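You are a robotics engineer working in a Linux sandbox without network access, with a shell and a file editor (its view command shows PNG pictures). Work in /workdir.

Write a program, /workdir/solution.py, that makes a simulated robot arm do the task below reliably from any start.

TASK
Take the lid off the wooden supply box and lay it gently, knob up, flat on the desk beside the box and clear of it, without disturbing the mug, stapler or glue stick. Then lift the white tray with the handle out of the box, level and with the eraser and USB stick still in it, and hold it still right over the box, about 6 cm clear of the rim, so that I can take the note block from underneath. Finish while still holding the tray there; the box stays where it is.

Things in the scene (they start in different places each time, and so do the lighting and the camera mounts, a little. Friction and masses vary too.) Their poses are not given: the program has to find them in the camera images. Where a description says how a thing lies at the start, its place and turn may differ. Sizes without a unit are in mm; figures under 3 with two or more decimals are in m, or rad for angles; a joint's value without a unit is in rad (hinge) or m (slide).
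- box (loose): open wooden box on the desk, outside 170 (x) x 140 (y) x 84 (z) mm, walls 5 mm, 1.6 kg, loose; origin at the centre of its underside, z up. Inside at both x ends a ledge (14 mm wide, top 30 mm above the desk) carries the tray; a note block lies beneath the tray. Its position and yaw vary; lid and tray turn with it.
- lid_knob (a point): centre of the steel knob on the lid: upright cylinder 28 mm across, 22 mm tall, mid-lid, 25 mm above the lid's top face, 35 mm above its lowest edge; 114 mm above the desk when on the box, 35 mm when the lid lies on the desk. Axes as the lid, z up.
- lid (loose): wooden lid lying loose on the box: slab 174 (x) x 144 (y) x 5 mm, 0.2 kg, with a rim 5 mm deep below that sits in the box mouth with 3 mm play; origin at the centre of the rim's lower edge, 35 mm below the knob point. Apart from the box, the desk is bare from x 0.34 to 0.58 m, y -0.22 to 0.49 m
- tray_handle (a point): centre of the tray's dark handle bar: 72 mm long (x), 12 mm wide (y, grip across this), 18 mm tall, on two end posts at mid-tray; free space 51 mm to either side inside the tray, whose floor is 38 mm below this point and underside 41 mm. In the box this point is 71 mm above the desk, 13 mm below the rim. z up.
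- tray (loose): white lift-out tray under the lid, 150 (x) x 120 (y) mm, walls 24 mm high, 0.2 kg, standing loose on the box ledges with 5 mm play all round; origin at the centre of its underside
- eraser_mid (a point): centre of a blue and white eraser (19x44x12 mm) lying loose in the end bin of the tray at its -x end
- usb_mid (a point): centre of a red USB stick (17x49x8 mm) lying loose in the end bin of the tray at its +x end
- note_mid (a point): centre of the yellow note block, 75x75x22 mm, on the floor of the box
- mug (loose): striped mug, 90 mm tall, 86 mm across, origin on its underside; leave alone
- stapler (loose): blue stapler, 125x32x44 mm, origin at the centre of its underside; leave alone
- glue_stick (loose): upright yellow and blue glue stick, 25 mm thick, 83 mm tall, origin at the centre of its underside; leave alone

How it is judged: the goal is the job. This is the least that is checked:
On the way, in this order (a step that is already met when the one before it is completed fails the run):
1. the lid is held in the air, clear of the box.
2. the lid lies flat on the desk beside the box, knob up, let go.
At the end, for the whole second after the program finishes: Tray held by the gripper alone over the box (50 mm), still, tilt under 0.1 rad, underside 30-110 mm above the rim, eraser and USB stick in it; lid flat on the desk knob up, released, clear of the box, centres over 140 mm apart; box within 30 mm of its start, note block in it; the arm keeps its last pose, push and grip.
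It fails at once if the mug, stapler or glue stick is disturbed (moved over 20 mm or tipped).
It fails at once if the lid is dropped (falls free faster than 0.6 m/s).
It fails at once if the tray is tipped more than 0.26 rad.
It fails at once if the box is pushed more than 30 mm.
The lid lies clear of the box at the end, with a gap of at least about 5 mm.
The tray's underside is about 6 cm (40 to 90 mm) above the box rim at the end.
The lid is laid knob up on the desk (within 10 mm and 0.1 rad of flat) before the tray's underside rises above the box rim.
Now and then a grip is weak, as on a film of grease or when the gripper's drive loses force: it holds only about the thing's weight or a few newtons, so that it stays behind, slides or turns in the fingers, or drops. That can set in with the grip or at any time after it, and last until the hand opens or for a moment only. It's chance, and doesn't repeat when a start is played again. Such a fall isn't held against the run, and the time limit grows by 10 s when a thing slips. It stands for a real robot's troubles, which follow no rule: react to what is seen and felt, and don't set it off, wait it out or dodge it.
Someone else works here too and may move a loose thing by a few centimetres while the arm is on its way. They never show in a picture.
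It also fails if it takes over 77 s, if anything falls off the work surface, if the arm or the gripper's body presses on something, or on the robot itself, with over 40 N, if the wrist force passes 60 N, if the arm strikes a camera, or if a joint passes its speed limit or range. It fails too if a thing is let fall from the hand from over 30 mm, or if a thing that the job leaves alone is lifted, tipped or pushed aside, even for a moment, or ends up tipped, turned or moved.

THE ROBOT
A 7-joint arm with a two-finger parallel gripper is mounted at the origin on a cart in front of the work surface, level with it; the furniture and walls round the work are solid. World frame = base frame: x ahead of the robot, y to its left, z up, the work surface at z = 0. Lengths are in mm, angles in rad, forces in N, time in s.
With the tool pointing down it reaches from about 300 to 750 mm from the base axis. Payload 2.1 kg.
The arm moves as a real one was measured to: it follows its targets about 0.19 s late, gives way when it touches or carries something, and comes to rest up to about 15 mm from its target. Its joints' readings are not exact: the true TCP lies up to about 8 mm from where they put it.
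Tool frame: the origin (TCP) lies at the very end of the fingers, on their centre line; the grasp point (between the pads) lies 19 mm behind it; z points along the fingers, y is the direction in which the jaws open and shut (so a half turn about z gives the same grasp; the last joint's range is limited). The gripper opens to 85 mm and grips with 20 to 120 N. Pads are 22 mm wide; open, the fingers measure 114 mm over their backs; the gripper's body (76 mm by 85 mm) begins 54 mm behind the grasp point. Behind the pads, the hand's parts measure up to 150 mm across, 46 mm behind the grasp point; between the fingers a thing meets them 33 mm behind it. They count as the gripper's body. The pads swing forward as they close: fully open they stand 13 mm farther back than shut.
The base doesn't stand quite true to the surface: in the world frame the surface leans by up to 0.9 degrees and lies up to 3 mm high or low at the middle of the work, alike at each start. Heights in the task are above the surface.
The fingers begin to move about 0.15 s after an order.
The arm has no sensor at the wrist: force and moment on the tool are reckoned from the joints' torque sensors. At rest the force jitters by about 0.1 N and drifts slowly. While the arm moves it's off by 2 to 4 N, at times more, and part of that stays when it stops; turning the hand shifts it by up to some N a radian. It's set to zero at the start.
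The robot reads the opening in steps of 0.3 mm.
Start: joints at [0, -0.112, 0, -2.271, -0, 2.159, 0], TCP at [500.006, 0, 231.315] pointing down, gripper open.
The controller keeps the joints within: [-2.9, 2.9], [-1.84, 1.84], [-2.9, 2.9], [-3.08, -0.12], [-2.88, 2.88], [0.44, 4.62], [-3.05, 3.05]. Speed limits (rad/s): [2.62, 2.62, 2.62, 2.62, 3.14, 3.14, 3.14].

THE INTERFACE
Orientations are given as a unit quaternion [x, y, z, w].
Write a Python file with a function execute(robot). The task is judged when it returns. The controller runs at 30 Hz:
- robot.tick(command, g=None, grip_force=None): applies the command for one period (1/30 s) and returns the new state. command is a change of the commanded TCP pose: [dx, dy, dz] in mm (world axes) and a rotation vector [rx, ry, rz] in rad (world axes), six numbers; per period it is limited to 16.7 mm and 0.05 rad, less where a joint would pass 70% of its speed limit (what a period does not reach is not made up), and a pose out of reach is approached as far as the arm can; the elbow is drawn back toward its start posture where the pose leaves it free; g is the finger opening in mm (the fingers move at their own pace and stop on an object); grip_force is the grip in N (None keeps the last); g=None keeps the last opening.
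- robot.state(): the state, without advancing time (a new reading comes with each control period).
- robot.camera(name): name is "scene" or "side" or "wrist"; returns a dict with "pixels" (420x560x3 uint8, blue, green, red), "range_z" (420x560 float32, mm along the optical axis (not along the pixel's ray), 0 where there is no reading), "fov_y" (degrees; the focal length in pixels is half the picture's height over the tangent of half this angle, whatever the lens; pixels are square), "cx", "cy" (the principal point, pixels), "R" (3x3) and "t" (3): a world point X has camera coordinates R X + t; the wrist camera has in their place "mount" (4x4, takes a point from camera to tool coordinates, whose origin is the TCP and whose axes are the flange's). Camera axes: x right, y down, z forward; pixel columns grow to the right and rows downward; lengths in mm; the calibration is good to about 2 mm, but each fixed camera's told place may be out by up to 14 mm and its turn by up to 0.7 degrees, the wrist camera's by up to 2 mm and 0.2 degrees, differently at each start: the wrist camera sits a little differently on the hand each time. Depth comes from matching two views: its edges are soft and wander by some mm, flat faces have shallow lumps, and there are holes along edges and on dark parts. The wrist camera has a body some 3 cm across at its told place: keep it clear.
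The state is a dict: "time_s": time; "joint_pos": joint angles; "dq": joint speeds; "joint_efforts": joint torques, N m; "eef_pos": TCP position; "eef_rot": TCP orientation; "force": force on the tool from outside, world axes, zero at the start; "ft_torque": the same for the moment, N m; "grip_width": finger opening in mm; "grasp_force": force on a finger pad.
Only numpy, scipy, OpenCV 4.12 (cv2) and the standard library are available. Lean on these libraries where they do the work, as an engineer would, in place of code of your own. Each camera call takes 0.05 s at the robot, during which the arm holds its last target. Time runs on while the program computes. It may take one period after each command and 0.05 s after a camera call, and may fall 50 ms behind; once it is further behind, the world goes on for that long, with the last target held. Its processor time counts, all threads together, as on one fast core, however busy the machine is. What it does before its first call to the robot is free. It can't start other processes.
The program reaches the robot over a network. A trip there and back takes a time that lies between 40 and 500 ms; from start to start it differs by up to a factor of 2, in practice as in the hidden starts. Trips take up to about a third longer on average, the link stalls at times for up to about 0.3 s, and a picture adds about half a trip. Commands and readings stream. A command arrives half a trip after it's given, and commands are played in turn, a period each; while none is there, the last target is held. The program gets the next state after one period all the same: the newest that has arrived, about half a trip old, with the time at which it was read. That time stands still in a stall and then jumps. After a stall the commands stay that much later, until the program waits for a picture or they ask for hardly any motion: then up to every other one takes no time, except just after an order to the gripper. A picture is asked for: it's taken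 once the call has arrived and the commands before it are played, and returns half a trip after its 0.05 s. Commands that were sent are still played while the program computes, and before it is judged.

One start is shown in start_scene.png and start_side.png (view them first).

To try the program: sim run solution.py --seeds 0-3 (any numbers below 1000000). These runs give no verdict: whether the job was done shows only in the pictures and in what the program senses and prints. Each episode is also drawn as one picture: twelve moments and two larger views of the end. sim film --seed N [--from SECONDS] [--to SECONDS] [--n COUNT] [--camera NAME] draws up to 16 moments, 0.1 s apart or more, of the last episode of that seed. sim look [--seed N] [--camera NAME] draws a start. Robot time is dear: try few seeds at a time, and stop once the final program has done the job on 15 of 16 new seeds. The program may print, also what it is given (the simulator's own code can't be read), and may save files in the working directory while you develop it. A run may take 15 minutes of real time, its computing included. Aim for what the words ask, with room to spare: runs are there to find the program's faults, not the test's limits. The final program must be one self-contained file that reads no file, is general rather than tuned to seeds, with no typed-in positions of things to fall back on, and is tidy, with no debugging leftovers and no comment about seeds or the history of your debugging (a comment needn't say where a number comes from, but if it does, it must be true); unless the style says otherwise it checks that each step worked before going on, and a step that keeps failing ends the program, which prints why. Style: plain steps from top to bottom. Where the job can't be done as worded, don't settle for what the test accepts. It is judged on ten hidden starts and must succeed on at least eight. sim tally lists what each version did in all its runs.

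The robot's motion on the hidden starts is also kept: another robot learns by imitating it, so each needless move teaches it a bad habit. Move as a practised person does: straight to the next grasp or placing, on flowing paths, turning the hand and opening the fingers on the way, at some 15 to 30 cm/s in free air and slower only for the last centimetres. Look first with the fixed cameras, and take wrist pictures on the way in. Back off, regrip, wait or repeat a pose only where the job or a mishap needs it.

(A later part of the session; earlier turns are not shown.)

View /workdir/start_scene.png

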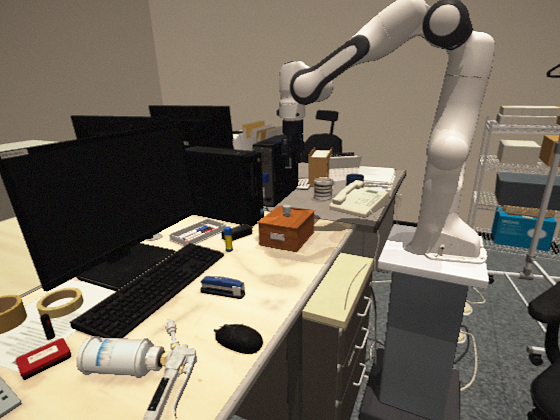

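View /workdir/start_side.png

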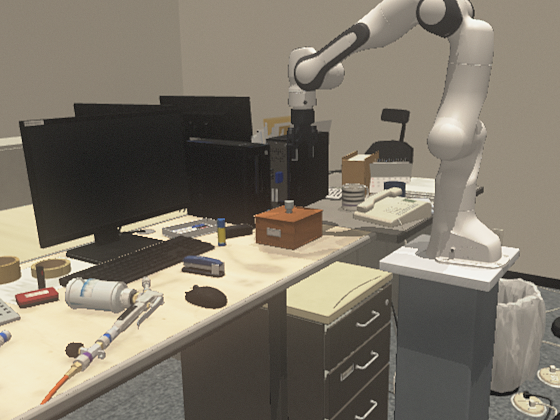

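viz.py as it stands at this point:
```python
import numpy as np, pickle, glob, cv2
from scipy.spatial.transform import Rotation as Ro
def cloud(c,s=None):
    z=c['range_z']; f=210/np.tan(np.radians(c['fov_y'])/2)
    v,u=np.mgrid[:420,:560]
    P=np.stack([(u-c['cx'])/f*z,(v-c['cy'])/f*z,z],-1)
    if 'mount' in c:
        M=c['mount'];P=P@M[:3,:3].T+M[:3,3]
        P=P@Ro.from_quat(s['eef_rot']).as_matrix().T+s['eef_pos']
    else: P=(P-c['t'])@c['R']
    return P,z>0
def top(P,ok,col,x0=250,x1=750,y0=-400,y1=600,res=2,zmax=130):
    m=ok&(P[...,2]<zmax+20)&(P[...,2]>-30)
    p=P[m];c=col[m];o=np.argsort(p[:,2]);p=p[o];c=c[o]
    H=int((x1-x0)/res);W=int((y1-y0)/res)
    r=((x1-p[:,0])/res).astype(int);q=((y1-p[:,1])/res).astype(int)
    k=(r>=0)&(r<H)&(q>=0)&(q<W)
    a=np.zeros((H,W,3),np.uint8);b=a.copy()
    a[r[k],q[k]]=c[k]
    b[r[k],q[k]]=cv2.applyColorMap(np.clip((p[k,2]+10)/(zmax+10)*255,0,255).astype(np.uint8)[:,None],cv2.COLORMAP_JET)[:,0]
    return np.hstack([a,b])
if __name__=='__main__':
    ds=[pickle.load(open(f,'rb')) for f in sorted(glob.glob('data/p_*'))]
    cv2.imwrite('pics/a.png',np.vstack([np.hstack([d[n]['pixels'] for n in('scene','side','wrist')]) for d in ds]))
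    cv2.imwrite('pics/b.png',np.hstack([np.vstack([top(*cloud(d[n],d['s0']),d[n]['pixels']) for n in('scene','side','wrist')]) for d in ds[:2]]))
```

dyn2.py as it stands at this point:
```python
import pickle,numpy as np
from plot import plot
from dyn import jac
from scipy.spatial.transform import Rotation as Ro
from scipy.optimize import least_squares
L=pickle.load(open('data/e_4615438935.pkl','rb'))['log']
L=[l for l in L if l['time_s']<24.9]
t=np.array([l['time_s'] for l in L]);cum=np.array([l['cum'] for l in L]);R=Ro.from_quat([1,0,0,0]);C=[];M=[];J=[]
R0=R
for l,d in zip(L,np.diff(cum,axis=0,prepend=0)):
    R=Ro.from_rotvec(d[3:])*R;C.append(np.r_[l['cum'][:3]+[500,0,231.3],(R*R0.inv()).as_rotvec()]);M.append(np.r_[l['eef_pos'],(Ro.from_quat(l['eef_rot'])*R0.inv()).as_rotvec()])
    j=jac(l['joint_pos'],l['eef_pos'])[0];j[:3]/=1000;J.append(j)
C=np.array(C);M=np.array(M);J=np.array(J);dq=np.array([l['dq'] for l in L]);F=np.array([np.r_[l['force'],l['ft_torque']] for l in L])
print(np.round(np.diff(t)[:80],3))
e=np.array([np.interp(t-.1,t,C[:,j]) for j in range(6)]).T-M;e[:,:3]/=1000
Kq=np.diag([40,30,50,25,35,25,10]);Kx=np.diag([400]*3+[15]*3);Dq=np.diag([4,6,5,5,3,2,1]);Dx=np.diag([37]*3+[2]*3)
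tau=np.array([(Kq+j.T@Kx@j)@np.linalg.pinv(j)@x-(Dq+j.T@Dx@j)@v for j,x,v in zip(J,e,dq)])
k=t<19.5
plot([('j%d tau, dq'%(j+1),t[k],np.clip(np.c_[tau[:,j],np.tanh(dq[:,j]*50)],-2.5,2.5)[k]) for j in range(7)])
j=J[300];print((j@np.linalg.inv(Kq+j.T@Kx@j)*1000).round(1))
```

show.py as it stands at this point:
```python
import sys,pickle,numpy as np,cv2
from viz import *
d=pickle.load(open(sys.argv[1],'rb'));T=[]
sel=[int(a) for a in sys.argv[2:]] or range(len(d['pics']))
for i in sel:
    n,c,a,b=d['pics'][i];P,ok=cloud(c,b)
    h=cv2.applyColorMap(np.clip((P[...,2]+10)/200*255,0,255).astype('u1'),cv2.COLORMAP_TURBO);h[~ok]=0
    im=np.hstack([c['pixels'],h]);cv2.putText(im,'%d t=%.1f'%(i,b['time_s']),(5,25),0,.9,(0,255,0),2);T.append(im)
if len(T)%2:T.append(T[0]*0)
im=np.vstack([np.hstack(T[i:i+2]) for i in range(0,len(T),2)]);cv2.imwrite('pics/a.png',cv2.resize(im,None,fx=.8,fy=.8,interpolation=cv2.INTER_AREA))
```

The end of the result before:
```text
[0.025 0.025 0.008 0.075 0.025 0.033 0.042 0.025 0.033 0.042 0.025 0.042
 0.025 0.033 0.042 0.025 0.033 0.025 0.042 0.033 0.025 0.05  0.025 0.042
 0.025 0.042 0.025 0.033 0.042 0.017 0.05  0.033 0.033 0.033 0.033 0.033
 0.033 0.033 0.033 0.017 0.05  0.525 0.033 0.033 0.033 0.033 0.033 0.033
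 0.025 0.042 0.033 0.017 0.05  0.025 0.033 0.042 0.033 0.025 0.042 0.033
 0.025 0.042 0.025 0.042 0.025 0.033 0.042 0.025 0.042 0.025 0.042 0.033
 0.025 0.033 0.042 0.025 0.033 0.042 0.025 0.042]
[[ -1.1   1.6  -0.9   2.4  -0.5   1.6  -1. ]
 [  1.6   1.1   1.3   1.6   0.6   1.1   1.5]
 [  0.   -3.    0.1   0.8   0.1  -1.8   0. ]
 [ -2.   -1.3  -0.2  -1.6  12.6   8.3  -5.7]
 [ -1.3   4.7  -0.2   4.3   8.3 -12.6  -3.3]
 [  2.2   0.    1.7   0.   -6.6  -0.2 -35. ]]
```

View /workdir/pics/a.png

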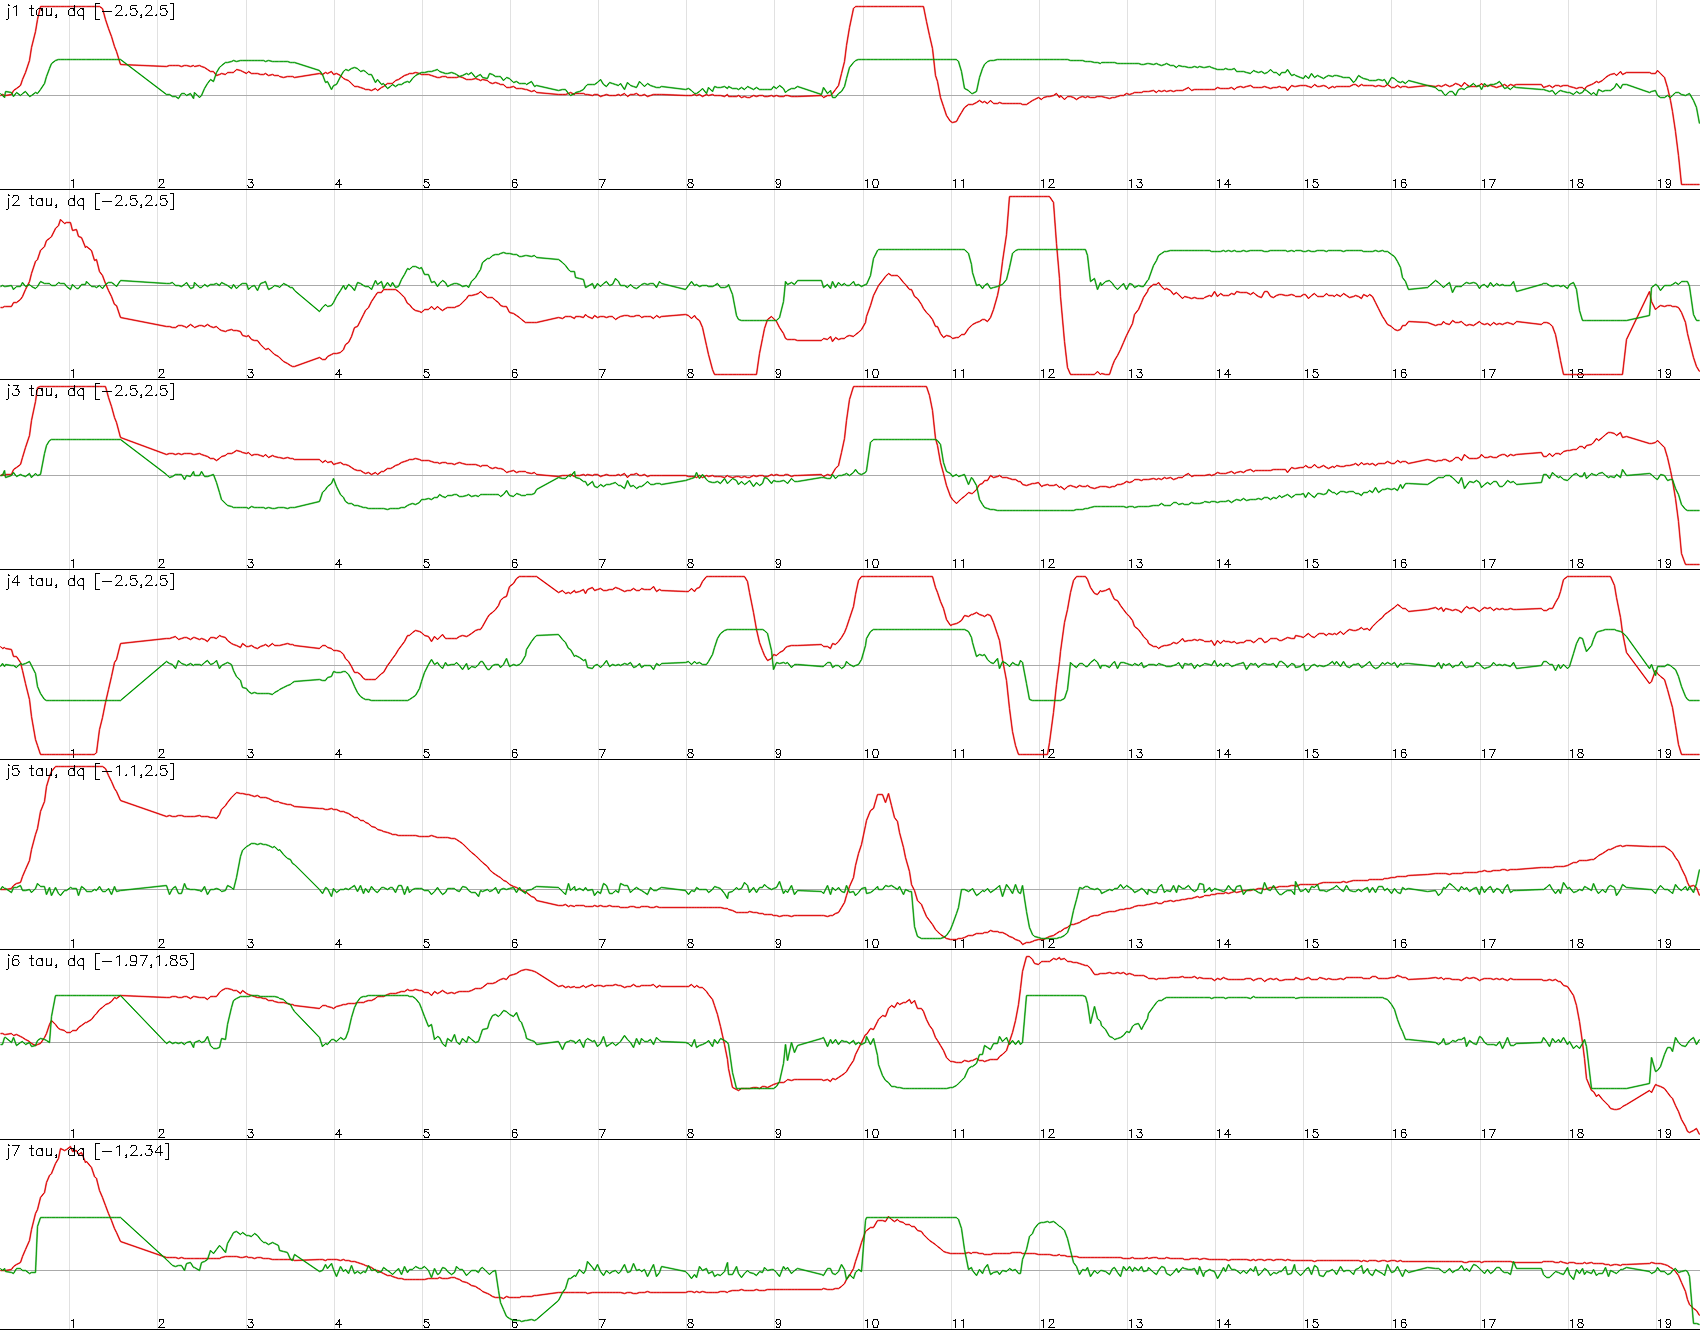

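```bash
cd /workdir; cat > solution.py <<'E'
"""Take the lid off the supply box, lay it on the desk, and hold the tray over the box.

Lengths are in mm, angles in rad, forces in N. A hand pose is six numbers: the TCP
position and the rotation vector that turns the hand away from pointing straight down.
"""
from collections import deque, namedtuple

import cv2
import numpy as np
from scipy.interpolate import BSpline
from scipy.optimize import least_squares
from scipy.spatial.transform import Rotation

# The things, from the task description.
BARE_MIN, BARE_MAX = np.array([340.0, -220.0]), np.array([580.0, 490.0])
BOX_HALF, LID_HALF = np.array([85.0, 70.0]), np.array([87.0, 72.0])
RIM_HEIGHT, CLOSED_HEIGHT, LID_HEIGHT = 84.0, 89.0, 10.0
KNOB_ON_BOX, KNOB_ON_DESK, KNOB_OVER_LID, KNOB_HALF_HEIGHT = 114.0, 35.0, 25.0, 11.0
HANDLE_IN_BOX, HANDLE_OVER_FLOOR, HANDLE_OVER_UNDERSIDE = 71.0, 38.0, 41.0
HANDLE_HALF_LENGTH, HANDLE_HALF_HEIGHT = 36.0, 9.0
TRAY_CLEARANCE = 60.0

# How a part is gripped: its width, the opening on the way in, the grip force, and how
# far the fingertips go past its centre.
Grip = namedtuple("Grip", "name width opening force depth")
KNOB = Grip("knob", 28.0, 68.0, 50.0, 16.0)
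HANDLE = Grip("handle", 12.0, 50.0, 70.0, 20.0)

HOVER = 48.0          # fingertips over a part's centre for the picture on the way in
SURVEY_HEIGHT = 220.0  # fingertips over the desk when looking for a lost part
LID_GAP = 45.0        # planned gap between the laid lid and the box
FAST, CAREFUL, CREEP, ACCELERATION = 260.0, 150.0, 35.0, 700.0
TRIES = 4

UP = np.array([0.0, 0.0, 1.0])
DOWN = Rotation.from_quat([1.0, 0.0, 0.0, 0.0])

Plane = namedtuple("Plane", "point normal")
Part = namedtuple("Part", "centre normal yaw")
View = namedtuple("View", "points valid wood")


class Failure(Exception):
    """A step cannot be completed."""


# ---------------------------------------------------------------- geometry

def axes(yaw):
    """The x and y axes of a frame turned by yaw, as columns."""
    return np.array([[np.cos(yaw), -np.sin(yaw)], [np.sin(yaw), np.cos(yaw)]])


def nearest_half_turn(yaw, reference):
    return reference + (yaw - reference + np.pi / 2) % np.pi - np.pi / 2


def angle_between(a, b):
    return np.arccos(np.clip(a @ b, -1.0, 1.0))


def height_over(plane, points):
    return (points - plane.point) @ plane.normal


def point_over(plane, xy, height):
    point = np.array([xy[0], xy[1], 0.0])
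    return point + UP * (height - height_over(plane, point)) / plane.normal[2]


def hand_pose(position, yaw, normal=UP):
    """The pose that points the fingers against a normal, leaning 0.7 rad at most."""
    axis = np.cross(UP, normal)
    lean = axis / max(np.linalg.norm(axis), 1e-9) * min(angle_between(UP, normal), 0.7)
    turn = Rotation.from_rotvec(lean) * Rotation.from_rotvec(UP * yaw)
    return np.r_[position, turn.as_rotvec()]


def raised(pose, distance, direction=UP):
    return np.r_[pose[:3] + distance * direction, pose[3:]]


def at_height(pose, z):
    return raised(pose, z - pose[2])


def lid_gap(lid_xy, lid_yaw, box):
    """The widest gap between lid and box along any of their axes; negative if they overlap."""
    directions = np.hstack([axes(lid_yaw), axes(box.yaw)])
    reach = (LID_HALF @ abs(axes(lid_yaw).T @ directions)
             + BOX_HALF @ abs(axes(box.yaw).T @ directions))
    return (abs((lid_xy - box.centre[:2]) @ directions) - reach).max(axis=-1)


def trajectory(controls, speed, creep):
    """One pose per period along a spline, slowing for bends and for the last `creep` mm."""
    degree = min(2, len(controls) - 1)
    knots = np.r_[[0] * degree, np.linspace(0, 1, len(controls) - degree + 1), [1] * degree]
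    spline = BSpline(knots, np.array(controls), degree)
    u = np.linspace(0, 1, 160)
    steps = np.diff(spline(u), axis=0) * [1, 1, 1, 250, 250, 250]
    ds = np.linalg.norm(steps, axis=1) + 1e-9
    s = np.r_[0, np.cumsum(ds)]
    bend = np.linalg.norm(np.diff(steps / ds[:, None], axis=0), axis=1) / ds[1:]
    limit = np.r_[0, np.minimum(speed ** 2, ACCELERATION / (bend + 1e-9)), 0]
    limit = np.where(s[-1] - s < creep, np.minimum(limit, CREEP ** 2), limit)
    v = np.sqrt((limit + 2 * ACCELERATION * abs(s[:, None] - s)).min(axis=1))
    t = np.r_[0, np.cumsum(2 * ds / (v[1:] + v[:-1]))]
    return spline(np.interp(np.linspace(0, t[-1], int(t[-1] * 30) + 2)[1:], t, u))


# ---------------------------------------------------------------- seeing

def camera_points(picture, step):
    depth = picture["range_z"][::step, ::step]
    height, width = picture["range_z"].shape
    focal = height / 2 / np.tan(np.radians(picture["fov_y"]) / 2)
    rows, cols = np.ogrid[:height:step, :width:step]
    return np.dstack([(cols - picture["cx"]) / focal * depth,
                      (rows - picture["cy"]) / focal * depth, depth]), depth > 0


def wrist_view(picture, state):
    """World points of a wrist picture, without those on the gripper."""
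    points, valid = camera_points(picture, 2)
    points = cv2.transform(points, picture["mount"][:3])
    x, y, z = abs(points[..., 0]), abs(points[..., 1]), points[..., 2]
    fingers = (z < 3) & (x < 25) & (y > state["grip_width"] / 2 - 4)
    gripper = valid & (fingers | (z < -45))
    valid &= cv2.dilate(gripper.astype(np.uint8), np.ones((5, 5), np.uint8)) == 0
    to_world = np.c_[Rotation.from_quat(state["eef_rot"]).as_matrix(), state["eef_pos"]]
    blue, green, red = cv2.split(cv2.blur(picture["pixels"], (3, 3))[::2, ::2].astype(float))
    wood = (red > 1.28 * green) & (red > 1.6 * blue)
    return View(cv2.transform(points, to_world), valid, wood)


def thinned(points, count):
    return points[::max(1, len(points) // count)]


def fit_plane(points, max_tilt):
    """The best-supported plane that leans less than max_tilt (RANSAC), or None."""
    if len(points) < 300:
        return None
    points = thinned(points, 1200)
    a, b, c = points[np.random.default_rng(0).integers(len(points), size=(3, 200))]
    normals = np.cross(b - a, c - a)
    normals /= np.linalg.norm(normals, axis=1, keepdims=True) + 1e-9
    near = abs(points @ normals.T - (a * normals).sum(axis=1)) < 1.5
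    near &= abs(normals[:, 2]) > np.cos(max_tilt)
    inliers = points[near[:, near.sum(axis=0).argmax()]]
    if len(inliers) < 100:
        return None
    for _ in range(2):
        normal = np.linalg.eigh(np.cov(inliers.T))[1][:, 0]
        plane = Plane(inliers.mean(axis=0), normal * np.sign(normal[2]))
        inliers = points[abs(height_over(plane, points)) < 1.5]
    return plane


def patches(view, mask):
    """The points of each connected patch of a mask, largest first."""
    closed = cv2.morphologyEx(mask.astype(np.uint8), cv2.MORPH_CLOSE, np.ones((3, 3), np.uint8))
    solid = cv2.morphologyEx(closed, cv2.MORPH_OPEN, np.ones((3, 3), np.uint8))
    joined = cv2.dilate(solid, np.ones((5, 5), np.uint8))
    _, labels, stats, _ = cv2.connectedComponentsWithStats(joined)
    for label in 1 + np.argsort(-stats[1:, cv2.CC_STAT_AREA])[:6]:
        points = view.points[(labels == label) & mask & (solid > 0)]
        if len(points) >= 40:
            yield points


def plane_axes(plane):
    """Two axes in a plane, as columns: the world's x and y, leaned with it."""
    return Rotation.align_vectors([plane.normal], [UP])[0].as_matrix()[:, :2]


def outline(plane, points):
    """Convex hull of points as seen along a plane's normal, in the plane's own axes."""
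    flat = (points - plane.point) @ plane_axes(plane)
    return cv2.convexHull(flat.astype(np.float32))[:, 0]


def part_over(plane, xy, height, yaw):
    return Part(plane.point + plane_axes(plane) @ xy + height * plane.normal, plane.normal, yaw)


def find_closed_box(picture):
    """Rough pose of the knob: a block of the box's size fitted to a fixed camera's points."""
    points, valid = camera_points(picture, 2)
    points = (points[valid] - picture["t"]) @ picture["R"]
    points = points[((points[:, :2] > BARE_MIN - 15) & (points[:, :2] < BARE_MAX + 15)).all(axis=1)]
    desk = fit_plane(points[abs(points[:, 2]) < 35], 0.1)
    if desk is None:
        return None
    points[:, 2] = height_over(desk, points)
    points = points[(points[:, 2] > 25) & (points[:, 2] < CLOSED_HEIGHT + 8)]
    if len(points) < 80:
        return None

    def distance_to_block(pose):
        beyond = np.c_[abs((points[:, :2] - pose[:2]) @ axes(pose[2])) - BOX_HALF,
                       points[:, 2] - CLOSED_HEIGHT]
        return beyond.max(axis=1)

    middle = np.median(points[:, :2], axis=0)
    fits = [least_squares(distance_to_block, np.r_[middle, yaw], loss="soft_l1", f_scale=2.0,
                          x_scale=[1, 1, 0.01], ftol=1e-3, max_nfev=25)
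            for yaw in np.arange(4) * np.pi / 4]
    x, y, yaw = min(fits, key=lambda fit: fit.cost).x
    return Part(np.array([x, y, KNOB_ON_BOX]), UP, nearest_half_turn(yaw, 0.0))


def desk_points(view):
    return view.points[view.valid & ~view.wood & (abs(view.points[..., 2]) < 18)]


def desk_in(view, desk):
    """The known desk plane, shifted to the height at which this view shows it."""
    points = desk_points(view)
    shift = np.median(height_over(desk, points)) if len(points) > 300 else 0.0
    return Plane(desk.point + shift * desk.normal, desk.normal)


def lid_face(view):
    return fit_plane(view.points[view.valid & view.wood], 1.15)


def find_knob(view):
    """The lid's knob: a round patch at the knob's height over the largest wooden face."""
    face = lid_face(view)
    if face is None:
        return None
    height = height_over(face, view.points)
    top = view.valid & ~view.wood & (abs(height - KNOB_OVER_LID - KNOB_HALF_HEIGHT) < 4)
    slab = next(patches(view, view.valid & view.wood & (abs(height) < 2)), None)
    if slab is None:
        return None
    for patch in patches(view, top):
        centre, size, _ = cv2.minAreaRect(outline(face, patch))
        if 19 < min(size) and max(size) < 38:
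            edge = outline(face, slab) - centre
            yaws = np.radians(np.arange(-90, 90))
            overhang = [(np.maximum(abs(edge @ axes(yaw)) - LID_HALF + 4, 0) ** 2).sum()
                        for yaw in yaws]
            return part_over(face, centre, KNOB_OVER_LID, yaws[np.argmin(overhang)])
    return None


def tray_floor(view, box):
    near = np.linalg.norm(view.points[..., :2] - box.centre[:2], axis=-1) < 110
    return fit_plane(view.points[view.valid & ~view.wood & near & (view.points[..., 2] > 20)], 0.5)


def find_handle(view, box):
    """The tray's handle: a narrow bar at the handle's height over the tray's floor."""
    floor = tray_floor(view, box)
    if floor is None:
        return None
    height = height_over(floor, view.points)
    top = view.valid & ~view.wood & (abs(height - HANDLE_OVER_FLOOR - HANDLE_HALF_HEIGHT) < 4)
    for patch in patches(view, top):
        centre, size, degrees = cv2.minAreaRect(outline(floor, patch))
        if 7 < min(size) < 20 and 35 < max(size) < 85:
            yaw = np.radians(degrees + (90 if size[0] < size[1] else 0))
            along = axes(yaw)[:, 0]
            # The hand may hide the end that is low in the picture: measure from the other.
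            along *= np.sign(along @ (patch[-1] - patch[0])[:2])
            centre = centre + along * max(HANDLE_HALF_LENGTH - max(size) / 2, 0)
            return part_over(floor, centre, HANDLE_OVER_FLOOR, yaw)
    return None


# ---------------------------------------------------------------- moving

class Arm:
    """Follows paths, making up for the friction that holds the arm off its target."""

    def __init__(self, robot):
        self.robot = robot
        self.state = robot.state()
        self.target = self.pose
        self.sent = self.pose
        self.recent = deque([self.target] * 14, maxlen=14)
        self.trim = np.zeros(6)
        self.rising = 0.0

    @property
    def pose(self):
        turn = Rotation.from_quat(self.state["eef_rot"]) * DOWN.inv()
        return np.r_[self.state["eef_pos"], turn.as_rotvec()]

    @property
    def yaw(self):
        return self.target[5]

    def step(self, target, opening=None, force=None, correct=True):
        """Run one control period toward a target."""
        # Friction leaves a rising hand too far out and too low, and a sinking one the reverse.
        self.rising = np.clip(self.rising + (target[2] - self.target[2]) / 4, -1, 1)
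        out = target[:2] / np.linalg.norm(target[:2])
        lead = self.rising * np.r_[-4.5 * out, 2.5, -0.009 * out[1], 0.009 * out[0], 0]
        self.target = target
        self.recent.append(target)

        change = target + lead + self.trim - self.sent
        change /= max(1, np.linalg.norm(change[:3]) / 14, np.linalg.norm(change[3:]) / 0.045)
        before = Rotation.from_rotvec(self.sent[3:])
        self.sent = self.sent + change
        turn = (Rotation.from_rotvec(self.sent[3:]) * before.inv()).as_rotvec()
        last_reading = self.state["time_s"]
        self.state = self.robot.tick(np.r_[change[:3], turn], opening, force)

        # The arm runs late by a varying time: compare it with the nearest target that is due.
        if correct and self.state["time_s"] > last_reading:
            errors = np.array(self.recent)[:-6] - self.pose
            error = errors[np.linalg.norm(errors * [1, 1, 1, 100, 100, 100], axis=1).argmin()]
            bound = np.array([6, 6, 6, 0.025, 0.025, 0.025])
            self.trim = np.clip(self.trim + 0.06 * np.clip(error, -bound, bound),
                                -2.5 * bound, 2.5 * bound)

    def move(self, controls, speed=FAST, creep=0.0, opening=None, max_push=15.0, holding=None):
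        """Follow a spline to the last control pose. Returns 'done', 'touched' or 'slipped'."""
        rest_force = self.state["force"]
        for pose in trajectory([self.target, *controls], speed, creep):
            self.step(pose, opening)
            opening = None
            if holding and not self.holds(holding):
                return "slipped"
            push = min(np.linalg.norm(self.state["force"] - rest_force),
                       np.linalg.norm(self.state["force"]))
            if push > max_push:
                self.target = self.pose
                self.wait(0.2)
                return "touched"
        return "done"

    def wait(self, seconds, until=lambda: False, correct=False):
        for _ in range(round(seconds * 30)):
            if until():
                return True
            self.step(self.target, correct=correct)
        return until()

    def catch_up(self):
        """Let the arm, which runs late, all but finish its move."""
        self.wait(0.6, lambda: abs(self.state["dq"][[1, 3, 5]]).max() < 0.1, correct=True)

    def look(self):
        self.catch_up()
        picture = self.robot.camera("wrist")
        self.state = self.robot.state()
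        self.recent.extend([self.target] * 6)
        return wrist_view(picture, self.state)

    def has_between_fingers(self, grip):
        return -3.0 < self.state["grip_width"] - grip.width < 5.0

    def holds(self, grip):
        return self.has_between_fingers(grip) and self.state["grasp_force"] > 0.25 * grip.force

    def close_on(self, grip):
        self.step(self.target, 0.0, grip.force, correct=False)
        self.wait(1.5, lambda: self.holds(grip) or self.state["grip_width"] < grip.width - 6)
        self.wait(0.1)
        return self.holds(grip)

    def open_to(self, opening):
        self.step(self.target, opening, correct=False)
        if not self.wait(2.0, lambda: self.state["grip_width"] > opening - 12):
            raise Failure("the fingers do not open")


# ---------------------------------------------------------------- steps

def survey(arm, xy, opening):
    """Rise to where the wrist camera sees a wide area round xy, and look."""
    above = hand_pose([*xy[:2], SURVEY_HEIGHT], arm.yaw)
    arm.move([at_height(arm.target, SURVEY_HEIGHT), above], opening=opening)
    return arm.look()


def reach_for(arm, grip, find, view):
    """Bring the open fingers round a part, until a picture shows it between them."""
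    for _ in range(2 * TRIES):
        part = find(view)
        if part is None:
            print(f"The {grip.name} is not in sight: looking from higher up.")
            view = survey(arm, arm.target, grip.opening)
            continue
        goal = hand_pose(part.centre - grip.depth * part.normal,
                         nearest_half_turn(part.yaw, arm.yaw), part.normal)
        offset = Rotation.from_rotvec(goal[3:]).inv().apply(arm.pose[:3] - goal[:3])
        if (abs(offset) < [5, 4.5, 5]).all() and np.linalg.norm((goal - arm.pose)[3:]) < 0.08:
            return part
        path = [raised(goal, 55, part.normal), raised(goal, 25, part.normal), goal]
        if offset[2] < 40:
            aside = np.linalg.norm(offset[:2]) > 15
            path = [raised(arm.target, 55 - offset[2], part.normal), *path] if aside else [goal]
        if arm.move(path, CAREFUL, creep=4, opening=grip.opening, max_push=10) == "touched":
            print(f"Touched something on the way to the {grip.name}: backing off.")
            arm.move([raised(arm.target, 40, part.normal)])
        view = arm.look()
    raise Failure(f"could not bring the fingers round the {grip.name}")


def grasp(arm, grip, find, view):
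    """Grip a part, and return where it was gripped."""
    for _ in range(TRIES):
        part = reach_for(arm, grip, find, view)
        if arm.close_on(grip):
            return part
        print(f"No firm grip on the {grip.name}: gripping again.")
        arm.open_to(grip.opening)
        view = arm.look()
    raise Failure(f"could not get a firm grip on the {grip.name}")


def choose_lid_spot(box, yaw):
    """A place on the bare desk close beside the box, on the side with more room."""
    half = abs(axes(yaw)) @ LID_HALF + [6, 20]
    spots = np.stack(np.meshgrid(*map(np.linspace, BARE_MIN + half, BARE_MAX - half, (9, 150))),
                     axis=-1).reshape(-1, 2)
    gaps = lid_gap(spots, yaw, box)
    if gaps.max() < 15:
        raise Failure("there is no room for the lid beside the box")
    off_middle = abs(spots - (BARE_MIN + BARE_MAX) / 2).sum(axis=1)
    cost = (np.linalg.norm(spots - box.centre[:2], axis=1) + 0.5 * off_middle
            + 10 * np.maximum(LID_GAP - gaps, 0))
    return spots[cost.argmin()]


def carry_lid_to_desk(arm, knob, box, desk):
    """Carry the gripped lid in one arc to the desk. False if it slips or is stopped on the way."""
    depth = (knob.centre - arm.pose[:3]) @ knob.normal
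    spot = choose_lid_spot(box, knob.yaw)
    down = hand_pose(point_over(desk, spot, KNOB_ON_DESK - depth - 2), arm.yaw, desk.normal)
    top = point_over(desk, box.centre, KNOB_ON_BOX - depth + 55)[2]
    top += LID_HALF[0] * np.sin(angle_between(knob.normal, desk.normal))
    path = [at_height(arm.target, top), at_height(down, top), down]
    if height_over(desk, knob.centre) < KNOB_ON_BOX - 10:
        path.insert(0, at_height(arm.target, top - 30))
    result = arm.move(path, creep=10, holding=KNOB, max_push=12)
    for _ in range(TRIES):
        if not arm.has_between_fingers(KNOB):
            return False
        if np.linalg.norm(arm.target[:2] - spot) > 25:
            return set_lid_back(arm, knob, down, top, depth)
        view = arm.look()
        face = lid_face(view)
        if face is None:
            return False
        air = height_over(desk_in(view, desk), point_over(face, arm.pose, 0)) - LID_HEIGHT
        if air < 1.5 or (result == "touched" and air < 15):
            return True
        result = arm.move([raised(arm.target, -air - 2)], CAREFUL, creep=10, max_push=7)
    raise Failure("the lid does not come down on the desk")


def set_lid_back(arm, knob, down, top, depth):
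    """Put down a lid whose carry was cut short, where it came from if that is nearer."""
    if np.linalg.norm(arm.target[:2] - knob.centre[:2]) < 60:
        down = hand_pose(knob.centre - depth * knob.normal, arm.yaw, knob.normal)
    arm.move([at_height(down, arm.target[2]), down], CAREFUL, creep=8, max_push=10)
    arm.catch_up()
    return False


def lid_is_laid(knob, box, desk):
    return (abs(height_over(desk, knob.centre) - KNOB_ON_DESK) < 5
            and angle_between(knob.normal, desk.normal) < 0.06
            and lid_gap(knob.centre[:2], knob.yaw, box) > 12)


def lay_lid_aside(arm, box, desk, view):
    """Move the lid from the box to the desk. Returns the box's pose as the lid showed it."""
    for attempt in range(TRIES):
        knob = grasp(arm, KNOB, find_knob, view)
        if attempt == 0:
            box = knob
        if carry_lid_to_desk(arm, knob, box, desk):
            arm.open_to(HANDLE.opening)
            view = arm.look()
        else:
            print("The lid slipped or was stopped: looking where it is.")
            arm.open_to(KNOB.opening)
            view = arm.look()
        knob = find_knob(view)
        if knob is None:
            view = survey(arm, arm.target, KNOB.opening)
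            knob = find_knob(view)
        if knob is not None and lid_is_laid(knob, box, desk_in(view, desk)):
            return box
    raise Failure("could not lay the lid flat beside the box")


def lift_tray(arm, handle, box, desk):
    """Lift the gripped tray over the box. True if it then hangs level and has not slid."""
    start = arm.target
    depth = (handle.centre - arm.pose[:3]) @ handle.normal
    height = RIM_HEIGHT + TRAY_CLEARANCE + HANDLE_OVER_UNDERSIDE - depth
    hold = hand_pose(point_over(desk, box.centre, height), arm.yaw, desk.normal)
    slid = 0.0
    if arm.move([at_height(start, (start[2] + hold[2]) / 2), hold], CAREFUL, holding=HANDLE) == "done":
        arm.wait(0.4, correct=True)
        view = arm.look()
        floor = tray_floor(view, box)
        if floor is not None:
            slid = height_over(floor, arm.pose[:3]) - (HANDLE_OVER_FLOOR - depth)
            tilt = angle_between(floor.normal, desk.normal)
            underside = point_over(floor, arm.pose, HANDLE_OVER_FLOOR - HANDLE_OVER_UNDERSIDE)
            clearance = height_over(desk, underside) - RIM_HEIGHT
            print(f"Tray {clearance:.0f} mm over the rim, tilt {tilt:.3f} rad, slid {slid:.1f} mm.")
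            arm.wait(0.1)
            if (arm.holds(HANDLE) and slid < 3 and tilt < 0.06
                    and abs(clearance - TRAY_CLEARANCE) < 12):
                return True
    if arm.has_between_fingers(HANDLE):
        seat = hand_pose(point_over(desk, box.centre, HANDLE_IN_BOX - depth + slid),
                         nearest_half_turn(box.yaw, arm.yaw), desk.normal)
        arm.move([seat], CAREFUL, creep=8, max_push=8)
        arm.catch_up()
    return False


def hold_tray_over_box(arm, box, desk, view):
    for _ in range(TRIES):
        handle = grasp(arm, HANDLE, lambda seen: find_handle(seen, box), view)
        if height_over(desk, handle.centre) < HANDLE_IN_BOX + 8:
            box = handle
        if lift_tray(arm, handle, box, desk):
            return
        print("The tray slipped or was stopped: gripping it again.")
        arm.open_to(HANDLE.opening)
        view = arm.look()
    raise Failure("could not hold the tray level over the box")


def do_job(robot):
    # 1. Find the box with a fixed camera.
    box = find_closed_box(robot.camera("scene")) or find_closed_box(robot.camera("side"))
    if box is None:
        raise Failure("neither fixed camera shows the box")

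    # 2. Swing in over the knob, turning the hand to the box, and measure the desk from there.
    arm = Arm(robot)
    hover = hand_pose(box.centre + HOVER * UP, box.yaw)
    if arm.move([raised(hover, 50), hover], opening=KNOB.opening) != "done":
        raise Failure("the way to the box is blocked")
    view = arm.look()
    desk = fit_plane(desk_points(view), 0.1)
    if desk is None:
        raise Failure("the wrist camera does not show the desk")

    # 3. Lay the lid on the desk.
    box = lay_lid_aside(arm, box, desk, view)

    # 4. Swing back over the open box.
    hover = hand_pose(point_over(desk, box.centre, HANDLE_IN_BOX + HOVER),
                      nearest_half_turn(box.yaw, arm.yaw), desk.normal)
    top = hover[2] + 35
    if arm.move([at_height(arm.target, max(top, arm.target[2])), at_height(hover, top), hover],
                opening=HANDLE.opening) != "done":
        raise Failure("the way back to the box is blocked")

    # 5. Lift the tray and keep holding it.
    hold_tray_over_box(arm, box, desk, arm.look())


def execute(robot):
    cv2.setNumThreads(1)
    try:
        do_job(robot)
        print("Done: the lid is on the desk and the tray is held over the box.")
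    except Failure as failure:
        print(f"Stopped: {failure}.")
E
cat > off.py <<'E'
import pickle,glob,time,numpy as np
from solution import *
np.set_printoptions(precision=3,suppress=True)
for f in sorted(glob.glob('data/p_*')):
    d=pickle.load(open(f,'rb'))
    for n in('scene','side'):
        t=time.process_time();b=find_closed_box(d[n]);print(n,b and (b.centre,round(b.yaw,2)),round(time.process_time()-t,3))
    print(find_knob(wrist_view(d['wrist'],d['s0'])))
for n,c,a,b in pickle.load(open('data/e_4615438935.pkl','rb'))['pics'][:10]:
    if n=='scene':print(find_closed_box(c));continue
    t=time.process_time();v=wrist_view(c,b);k=find_knob(v);t=time.process_time()-t;d=fit_plane(desk_points(v),.1)
    print(round(t,3),a['eef_pos'],b['eef_pos'],k,d.normal,k and height_over(d,k.centre),point_over(d,[460,300],0)[2])
E
python3 off.py
```

```text
scene (array([467.276, 205.192, 114.   ]), np.float64(0.98)) 0.056
side (array([468.45 , 202.714, 114.   ]), np.float64(-1.01)) 0.048
None
scene (array([470.829,  84.596, 114.   ]), np.float64(-1.14)) 0.059
side (array([444.762,  80.907, 114.   ]), np.float64(1.38)) 0.039
Part(centre=array([471.702,  75.559, 118.035]), normal=array([0.004, 0.008, 1.   ]), yaw=np.float64(-0.17453292519943295))
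scene (array([428.494, 119.418, 114.   ]), np.float64(-1.04)) 0.05
side (array([442.258, 116.281, 114.   ]), np.float64(-1.1)) 0.05
Part(centre=array([425.884, 116.191, 116.932]), normal=array([0.004, 0.003, 1.   ]), yaw=np.float64(0.4014257279586958))
scene (array([421.533, 111.791, 114.   ]), np.float64(1.15)) 0.048
side (array([429.401, 122.094, 114.   ]), np.float64(1.13)) 0.049
Part(centre=array([453.377, 119.095, 118.236]), normal=array([0.004, 0.008, 1.   ]), yaw=np.float64(-0.3839724354387525))
Part(centre=array([421.533, 111.791, 114.   ]), normal=array([0., 0., 1.]), yaw=np.float64(1.1459802395560592))
0.027 [453.884  92.401 165.429] [448.384 100.697 159.552] Part(centre=array([454.004, 123.995, 118.874]), normal=array([0.001, 0.006, 1.   ]), yaw=np.float64(-0.3839724354387525)) [0.002 0.005 1.   ] 114.00106224088618 3.949936590748844
0.026 [448.384 100.697 159.552] [448.511 100.789 159.511] Part(centre=array([454.377, 122.967, 120.032]), normal=array([0.002, 0.004, 1.   ]), yaw=np.float64(-0.3839724354387525)) [0.001 0.005 1.   ] 113.9315859730536 5.212477750663633
0.025 [450.225 106.884 157.465] [449.889 106.807 157.863] Part(centre=array([454.239, 122.824, 120.477]), normal=array([0.002, 0.004, 1.   ]), yaw=np.float64(-0.3839724354387525)) [0.001 0.004 1.   ] 113.97036170290646 5.800388793356472
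0.025 [444.137  98.281 139.651] [446.423  98.526 139.996] Part(centre=array([455.623, 123.726, 120.185]), normal=array([0.001, 0.003, 1.   ]), yaw=np.float64(-0.3839724354387525)) [0.002 0.003 1.   ] 114.03440964710241 5.595746604268531
0.025 [447.532  98.889 140.132] [447.529  98.906 140.133] Part(centre=array([453.798, 124.754, 119.896]), normal=array([0.002, 0.004, 1.   ]), yaw=np.float64(-0.3665191429188092)) [0.003 0.003 1.   ] 113.96717109893532 5.33846129497339
0.024 [456.97  101.11  175.415] [456.934 101.089 175.401] Part(centre=array([454.196, 122.877, 120.07 ]), normal=array([0.002, 0.005, 1.   ]), yaw=np.float64(-0.3839724354387525)) [0.002 0.005 1.   ] 113.96274926854207 5.2592139082463145
0.011 [463.082 305.044  17.184] [463.178 305.016  17.196] None [-0.001 -0.003  1.   ] None 8.377916575915785
0.003 [463.34  304.793  17.177] [463.377 304.731  17.171] None [ 0.001 -0.003  1.   ] None 8.328545885648664
0.004 [473.313 309.383 101.141] [472.118 308.555 126.472] None [-0.004 -0.001  1.   ] None 15.773046143062617
```

```bash
cd /workdir; python3 - <<'E'
s=open('solution.py').read()
s=s.replace('''    blue, green, red = cv2.split(cv2.blur(picture["pixels"], (3, 3))[::2, ::2].astype(float))
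    wood = (red > 1.28 * green) & (red > 1.6 * blue)
    return View(cv2.transform(points, to_world), valid, wood)
''','''    return View(cv2.transform(points, to_world), valid, wood_mask(picture)[::2, ::2])
''')
s=s.replace('''def wrist_view(''','''def wood_mask(picture):
    blue, green, red = cv2.split(cv2.blur(picture["pixels"], (3, 3)).astype(np.float32))
    return (red > 1.28 * green) & (red > 1.5 * blue)


def wrist_view(''')
a=s.index('    points, valid = camera_points(picture, 2)\n    points = (points[valid]');b=s.index('    if len(points) < 80')
s=s[:a]+'''    points, valid = camera_points(picture, 1)
    points = cv2.transform(points, np.c_[picture["R"].T, -picture["t"] @ picture["R"]])
    valid &= cv2.inRange(points, (*(BARE_MIN - 25), -35), (*(BARE_MAX + 25), 140)) > 0
    desk = fit_plane(points[valid & (points[..., 2] < 35)], 0.1)
    if desk is None:
        return None
    # Depth is smeared along the box's outline, so only its inner pixels count.
    inner = cv2.erode(wood_mask(picture).astype(np.uint8), np.ones((5, 5), np.uint8)) > 0
    points = points[valid & inner]
    points[:, 2] = height_over(desk, points)
    points = thinned(points[(points[:, 2] > 15) & (points[:, 2] < CLOSED_HEIGHT + 8)], 500)
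'''+s[b:]
s=s.replace('loss="soft_l1", f_scale=2.0','loss="cauchy", f_scale=4.0')
open('solution.py','w').write(s)
E
python3 off.py | head -13
python3 - <<'E'
import pickle,glob,numpy as np,cv2
from solution import *
from viz import cloud
T=[]
for f in sorted(glob.glob('data/p_*')):
    d=pickle.load(open(f,'rb'));R=[]
    for n in('scene','side'):
        P,ok=cloud(d[n]);m=ok&(cv2.erode(wood_mask(d[n]).astype('u1'),np.ones((5,5),'u1'))>0);b=find_closed_box(d[n]);im=np.zeros((420,420,3),'u1')
        for p in P[m]:cv2.circle(im,tuple(((p[:2]-b.centre[:2])*1.5+210).astype(int).tolist()),1,(int(255-p[2]*2.5),150,int(p[2]*2.5)),-1)
        c=(np.array([[1,1],[1,-1],[-1,-1],[-1,1]])*BOX_HALF)@axes(b.yaw).T*1.5+210;cv2.polylines(im,[c.astype('i4')],1,(255,255,255));R.append(im)
    T.append(np.vstack(R))
cv2.imwrite('pics/a.png',np.hstack(T))
E
```

View /workdir/pics/a.png

```text
scene (array([488.633, 211.527, 114.   ]), np.float64(-0.53)) 0.053
side (array([476.212, 201.344, 114.   ]), np.float64(-0.56)) 0.065
None
scene (array([476.36 ,  91.764, 114.   ]), np.float64(-0.19)) 0.071
side (array([461.007,  93.986, 114.   ]), np.float64(-0.2)) 0.061
Part(centre=array([471.704,  75.563, 118.048]), normal=array([0.003, 0.007, 1.   ]), yaw=np.float64(-0.17453292519943295))
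scene (array([408.887, 129.707, 114.   ]), np.float64(0.41)) 0.059
side (array([443.14 , 133.868, 114.   ]), np.float64(0.39)) 0.06
Part(centre=array([425.884, 116.191, 116.932]), normal=array([0.004, 0.003, 1.   ]), yaw=np.float64(0.4014257279586958))
scene (array([441.111, 120.01 , 114.   ]), np.float64(-0.39)) 0.063
side (array([450.294, 130.526, 114.   ]), np.float64(-0.4)) 0.063
Part(centre=array([453.381, 119.089, 118.241]), normal=array([0.003, 0.008, 1.   ]), yaw=np.float64(-0.3839724354387525))
Part(centre=array([441.111, 120.01 , 114.   ]), normal=array([0., 0., 1.]), yaw=np.float64(-0.39421888931593285))
```

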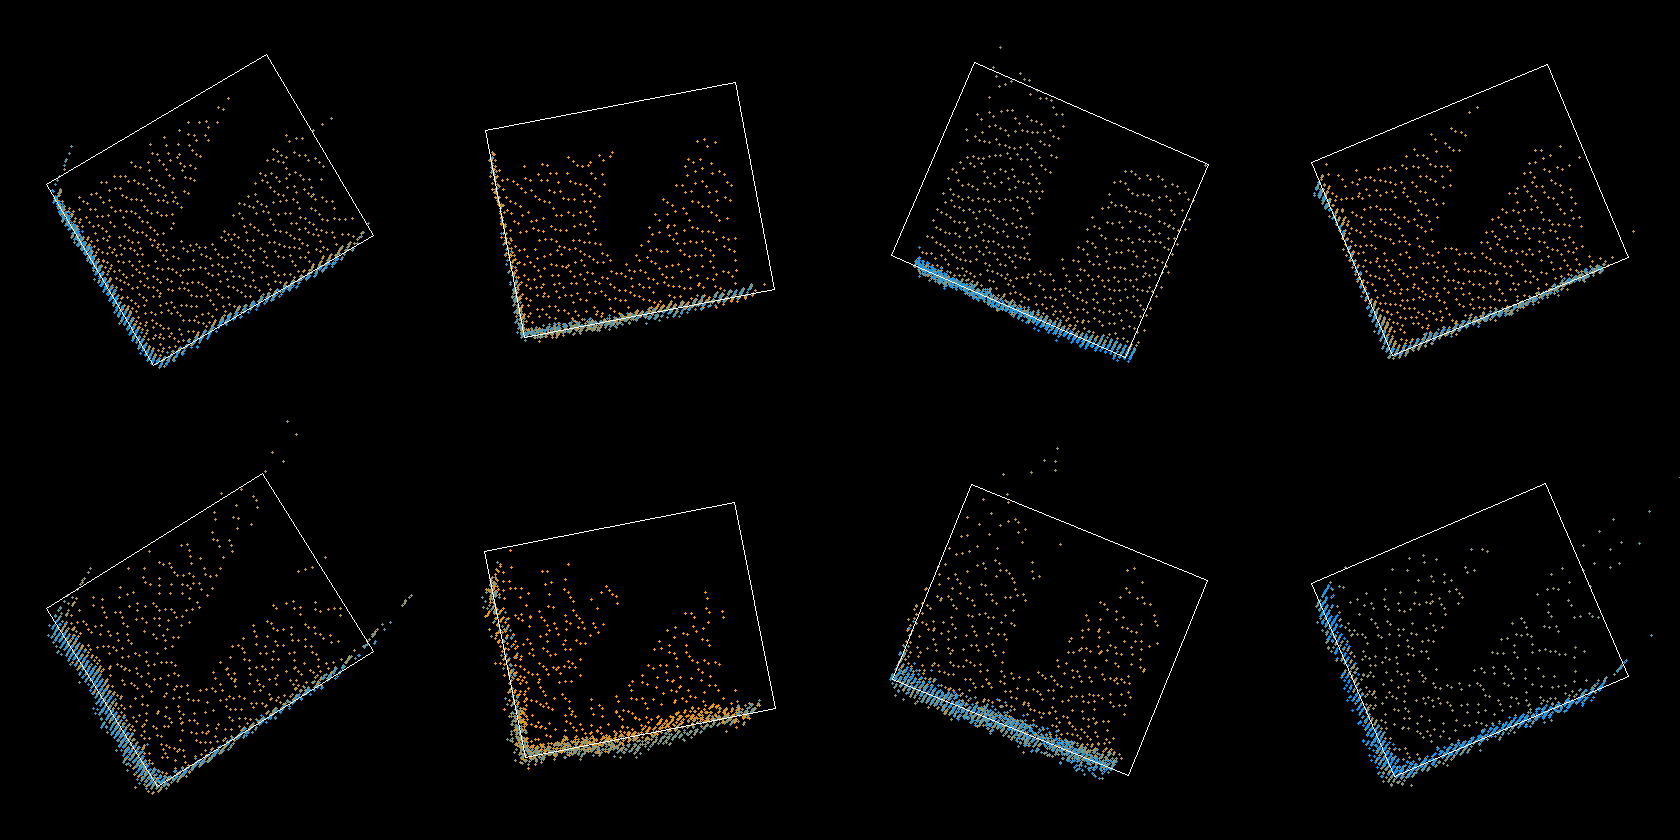

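```bash
cd /workdir; python3 - <<'E'
s=open('solution.py').read()
a=s.index('    points = points[valid & inner]');b=s.index('    x, y, yaw = min(fits')
s=s[:a]+'''    points, inner = points[valid], inner[valid]
    points[:, 2] = height = height_over(desk, points)
    block = thinned(points[inner & (height > 15) & (height < CLOSED_HEIGHT + 8)], 400)
    if len(block) < 80:
        return None
    middle = np.median(block[:, :2], axis=0)
    knob = points[(height > CLOSED_HEIGHT + 14)
                  & (np.linalg.norm(points[:, :2] - middle, axis=1) < 110), :2]

    def misfit(pose):
        beyond = np.c_[abs((block[:, :2] - pose[:2]) @ axes(pose[2])) - BOX_HALF,
                       block[:, 2] - CLOSED_HEIGHT]
        off_knob = np.linalg.norm(knob - pose[:2], axis=1) - KNOB.width / 2
        return np.r_[beyond.max(axis=1), np.maximum(off_knob, 0)]

    fits = [least_squares(misfit, np.r_[middle, yaw], loss="cauchy", f_scale=4.0,
                          x_scale=[1, 1, 0.01], ftol=1e-3, max_nfev=25)
            for yaw in np.arange(4) * np.pi / 4]
'''+s[b:]
s=s.replace('''
    def misfit(pose):''','''    if len(knob) > 10:
        middle = np.median(knob, axis=0)

    def misfit(pose):''')
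open('solution.py','w').write(s)
E
python3 off.py | head -13
cat > dev.py <<'E'
exec(open('rec.py').read())
exec(open('solution.py').read())
np.set_printoptions(precision=2,suppress=True,linewidth=200)
_ex=execute;_mv=Arm.move;_fk=find_knob;_fh=find_handle;_lk=Arm.look;_cl=Arm.close_on;A=[]
def mv(s,c,*a,**k):
    t=s.state['time_s'];r=_mv(s,c,*a,**k);print('%.1f-%.1f move'%(t,s.state['time_s']),c[-1],r);return r
def lk(s):
    t=s.state['time_s'];v=_lk(s);print('%.1f-%.1f look err'%(t,s.state['time_s']),s.target-s.pose,'F',s.state['force'],'w %.1f gf %.0f'%(s.state['grip_width'],s.state['grasp_force']));return v
def cl(s,g):
    r=_cl(s,g);print('%.1f closed'%s.state['time_s'],r,s.pose,'F',s.state['force'],'w %.1f gf %.0f'%(s.state['grip_width'],s.state['grasp_force']));return r
def pr(n,k): print('   ',n,k and '%s %s %.2f'%k);return k
def find_knob(*a): return pr('knob',_fk(*a))
def find_handle(*a): return pr('handle',_fh(*a))
Arm.move=mv;Arm.look=lk;Arm.close_on=cl
def execute(r0):
    r=Rec(r0)
    try:_ex(r)
    finally:r.save('r')
E
sim run dev.py --seeds 0-1
```

```text
scene (array([488.86 , 211.318, 114.   ]), np.float64(-0.53)) 0.041
side (array([475.847, 201.488, 114.   ]), np.float64(-0.56)) 0.046
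None
scene (array([476.359,  91.666, 114.   ]), np.float64(-0.19)) 0.048
side (array([461.098,  93.895, 114.   ]), np.float64(-0.2)) 0.06
Part(centre=array([471.704,  75.563, 118.048]), normal=array([0.003, 0.007, 1.   ]), yaw=np.float64(-0.17453292519943295))
scene (array([424.38 , 136.229, 114.   ]), np.float64(0.4)) 0.05
side (array([443.608, 134.431, 114.   ]), np.float64(0.38)) 0.046
Part(centre=array([425.884, 116.191, 116.932]), normal=array([0.004, 0.003, 1.   ]), yaw=np.float64(0.4014257279586958))
scene (array([441.06 , 119.993, 114.   ]), np.float64(-0.39)) 0.057
side (array([450.56 , 130.603, 114.   ]), np.float64(-0.4)) 0.048
Part(centre=array([453.381, 119.089, 118.241]), normal=array([0.003, 0.008, 1.   ]), yaw=np.float64(-0.3839724354387525))
Part(centre=array([441.06 , 119.993, 114.   ]), normal=array([0., 0., 1.]), yaw=np.float64(-0.39317359632828364))
seed 0: ran (14.3 s)
  peaks (forces smoothed over 0.04 s; joint_speed as a share of its limit): {'wrist_N': 19.91, 'joint_speed': 0.3}
  printed:
    0.2-1.3 move [441.06 119.99 162.     0.     0.    -0.39] done
    1.3-1.9 look err [ 1.83  3.38 -0.48  0.01  0.   -0.01] F [ 3.25 -0.17 -0.92] w 68.1 gf 0
        knob [455.05 123.25 120.4 ] [0. 0. 1.] -0.38
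    1.9-2.7 move [455.03 123.2  104.4   -0.     0.    -0.38] done
    2.7-3.2 look err [ 3.98 -2.31 -2.46 -0.01 -0.01  0.01] F [ 3.19 -1.14 -0.91] w 68.1 gf 0
        knob [456.54 125.73 121.47] [-0.  0.  1.] -0.37
    3.2-3.4 move [456.56 125.7  105.47  -0.    -0.    -0.37] done
    3.4-3.6 look err [ 3.01 -1.21 -3.32 -0.01 -0.    0.02] F [ 2.13 -1.   -0.86] w 68.1 gf 0
        knob [455.65 125.15 120.61] [0. 0. 1.] -0.37
    4.3 closed True [454.93 127.61 108.93   0.01   0.    -0.38] F [ 2.16 -0.64 -1.36] w 26.1 gf 49
    4.3-6.2 move [460.   323.97  27.31  -0.     0.    -0.37] done
    6.2-6.4 look err [-6.4   1.68 -5.34  0.   -0.    0.  ] F [ 2.17 -1.74  1.32] w 26.1 gf 50
    6.8-7.0 look err [-5.83  1.03 -1.44  0.01 -0.   -0.  ] F [ 1.66 -0.32 -0.77] w 50.0 gf 0
        knob [467.96 321.49  43.14] [-0. -0.  1.] -0.37
    7.0-8.6 move [455.65 125.15 125.43  -0.     0.    -0.37] done
    8.6-9.2 look err [ 4.76  2.97  3.17 -0.   -0.   -0.  ] F [ 1.66 -1.08 -0.19] w 50.0 gf 0
        handle [457.04 125.78  77.63] [0. 0. 1.] 2.77
    9.2-9.9 move [457.04 125.77  57.63  -0.    -0.    -0.38] done
    9.9-10.5 look err [ 2.07 -0.73  1.19 -0.   -0.   -0.  ] F [ 2.45 -0.11 -0.55] w 50.0 gf 0
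        handle [457.14 127.54  78.32] [-0. -0.  1.] 2.77
    11.2 closed True [456.89 126.81  57.48   0.    -0.    -0.37] F [ 1.52 -0.79  0.47] w 10.9 gf 70
    11.2-12.2 move [457.14 127.54 170.59  -0.     0.    -0.38] done
    12.6-12.8 look err [ 1.15 -1.58  3.38 -0.01 -0.   -0.  ] F [ 2.96  0.15 -3.02] w 10.9 gf 69
    Tray 56 mm over the rim, tilt 0.011 rad, slid 1.1 mm.
    Done: the lid is on the desk and the tray is held over the box.
    data/r_5798690568.pkl
seed 1: ran (13.82 s)
  peaks (forces smoothed over 0.04 s; joint_speed as a share of its limit): {'wrist_N': 4.63, 'joint_speed': 0.31}
  printed:
    0.1-1.6 move [488.86 211.32 162.     0.     0.    -0.53] done
    1.6-2.1 look err [-0.99 -1.3   2.67 -0.01 -0.01  0.01] F [-2.72 -0.8   0.  ] w 68.1 gf 0
        knob [484.65 206.95 120.56] [-0.01  0.    1.  ] -0.52
    2.1-2.8 move [484.74 206.92 104.56  -0.    -0.01  -0.52] done
    2.8-3.3 look err [-1.76 -1.31  0.53  0.   -0.01  0.  ] F [-2.18  0.1   0.53] w 68.1 gf 0
        knob [482.11 208.29 119.72] [-0.  0.  1.] -0.52
    3.9 closed True [487.12 208.18 104.3   -0.01  -0.    -0.52] F [-3.14  0.39  0.34] w 26.3 gf 49
    3.9-5.8 move [460.     4.28  23.61  -0.    -0.01  -0.52] done
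    5.8-6.2 look err [ 5.07 -1.55 -0.7  -0.   -0.   -0.01] F [-2.97 -0.09 -2.65] w 26.3 gf 50
    6.5-6.7 look err [ 0.51 -1.59 -2.74 -0.01  0.   -0.01] F [-2.37  0.17  0.01] w 50.0 gf 0
        knob [451.41   5.5   38.36] [ 0. -0.  1.] -0.51
    6.7-8.3 move [482.11 208.29 124.76  -0.    -0.01  -0.52] done
    8.3-8.9 look err [-3.74  1.18  5.72  0.01 -0.01  0.01] F [-2.89 -0.21  0.46] w 50.0 gf 0
        handle [484.7  207.77  77.47] [-0. -0.  1.] 2.62
    8.9-9.7 move [484.8  207.81  57.47   0.    -0.    -0.52] done
    9.7-10.1 look err [-0.05 -1.28  2.33  0.   -0.01  0.01] F [-2.9  -0.78 -0.12] w 50.0 gf 0
        handle [481.97 209.98  76.66] [-0. -0.  1.] 2.62
    10.7 closed True [485.6  209.    55.45   0.    -0.    -0.53] F [-2.45 -0.57 -0.15] w 10.9 gf 69
    10.7-11.7 move [481.97 209.98 169.54  -0.    -0.01  -0.52] done
    12.1-12.3 look err [3.9  2.86 1.12 0.   0.01 0.  ] F [-1.75 -1.11 -2.38] w 10.9 gf 69
    Tray 59 mm over the rim, tilt 0.006 rad, slid 0.1 mm.
    Done: the lid is on the desk and the tray is held over the box.
    data/r_5799081413.pkl
seed 0 drawn, picture: /workdir/pics/film_7_0.png
seed 1 drawn, picture: /workdir/pics/film_7_1.png
2 run
```

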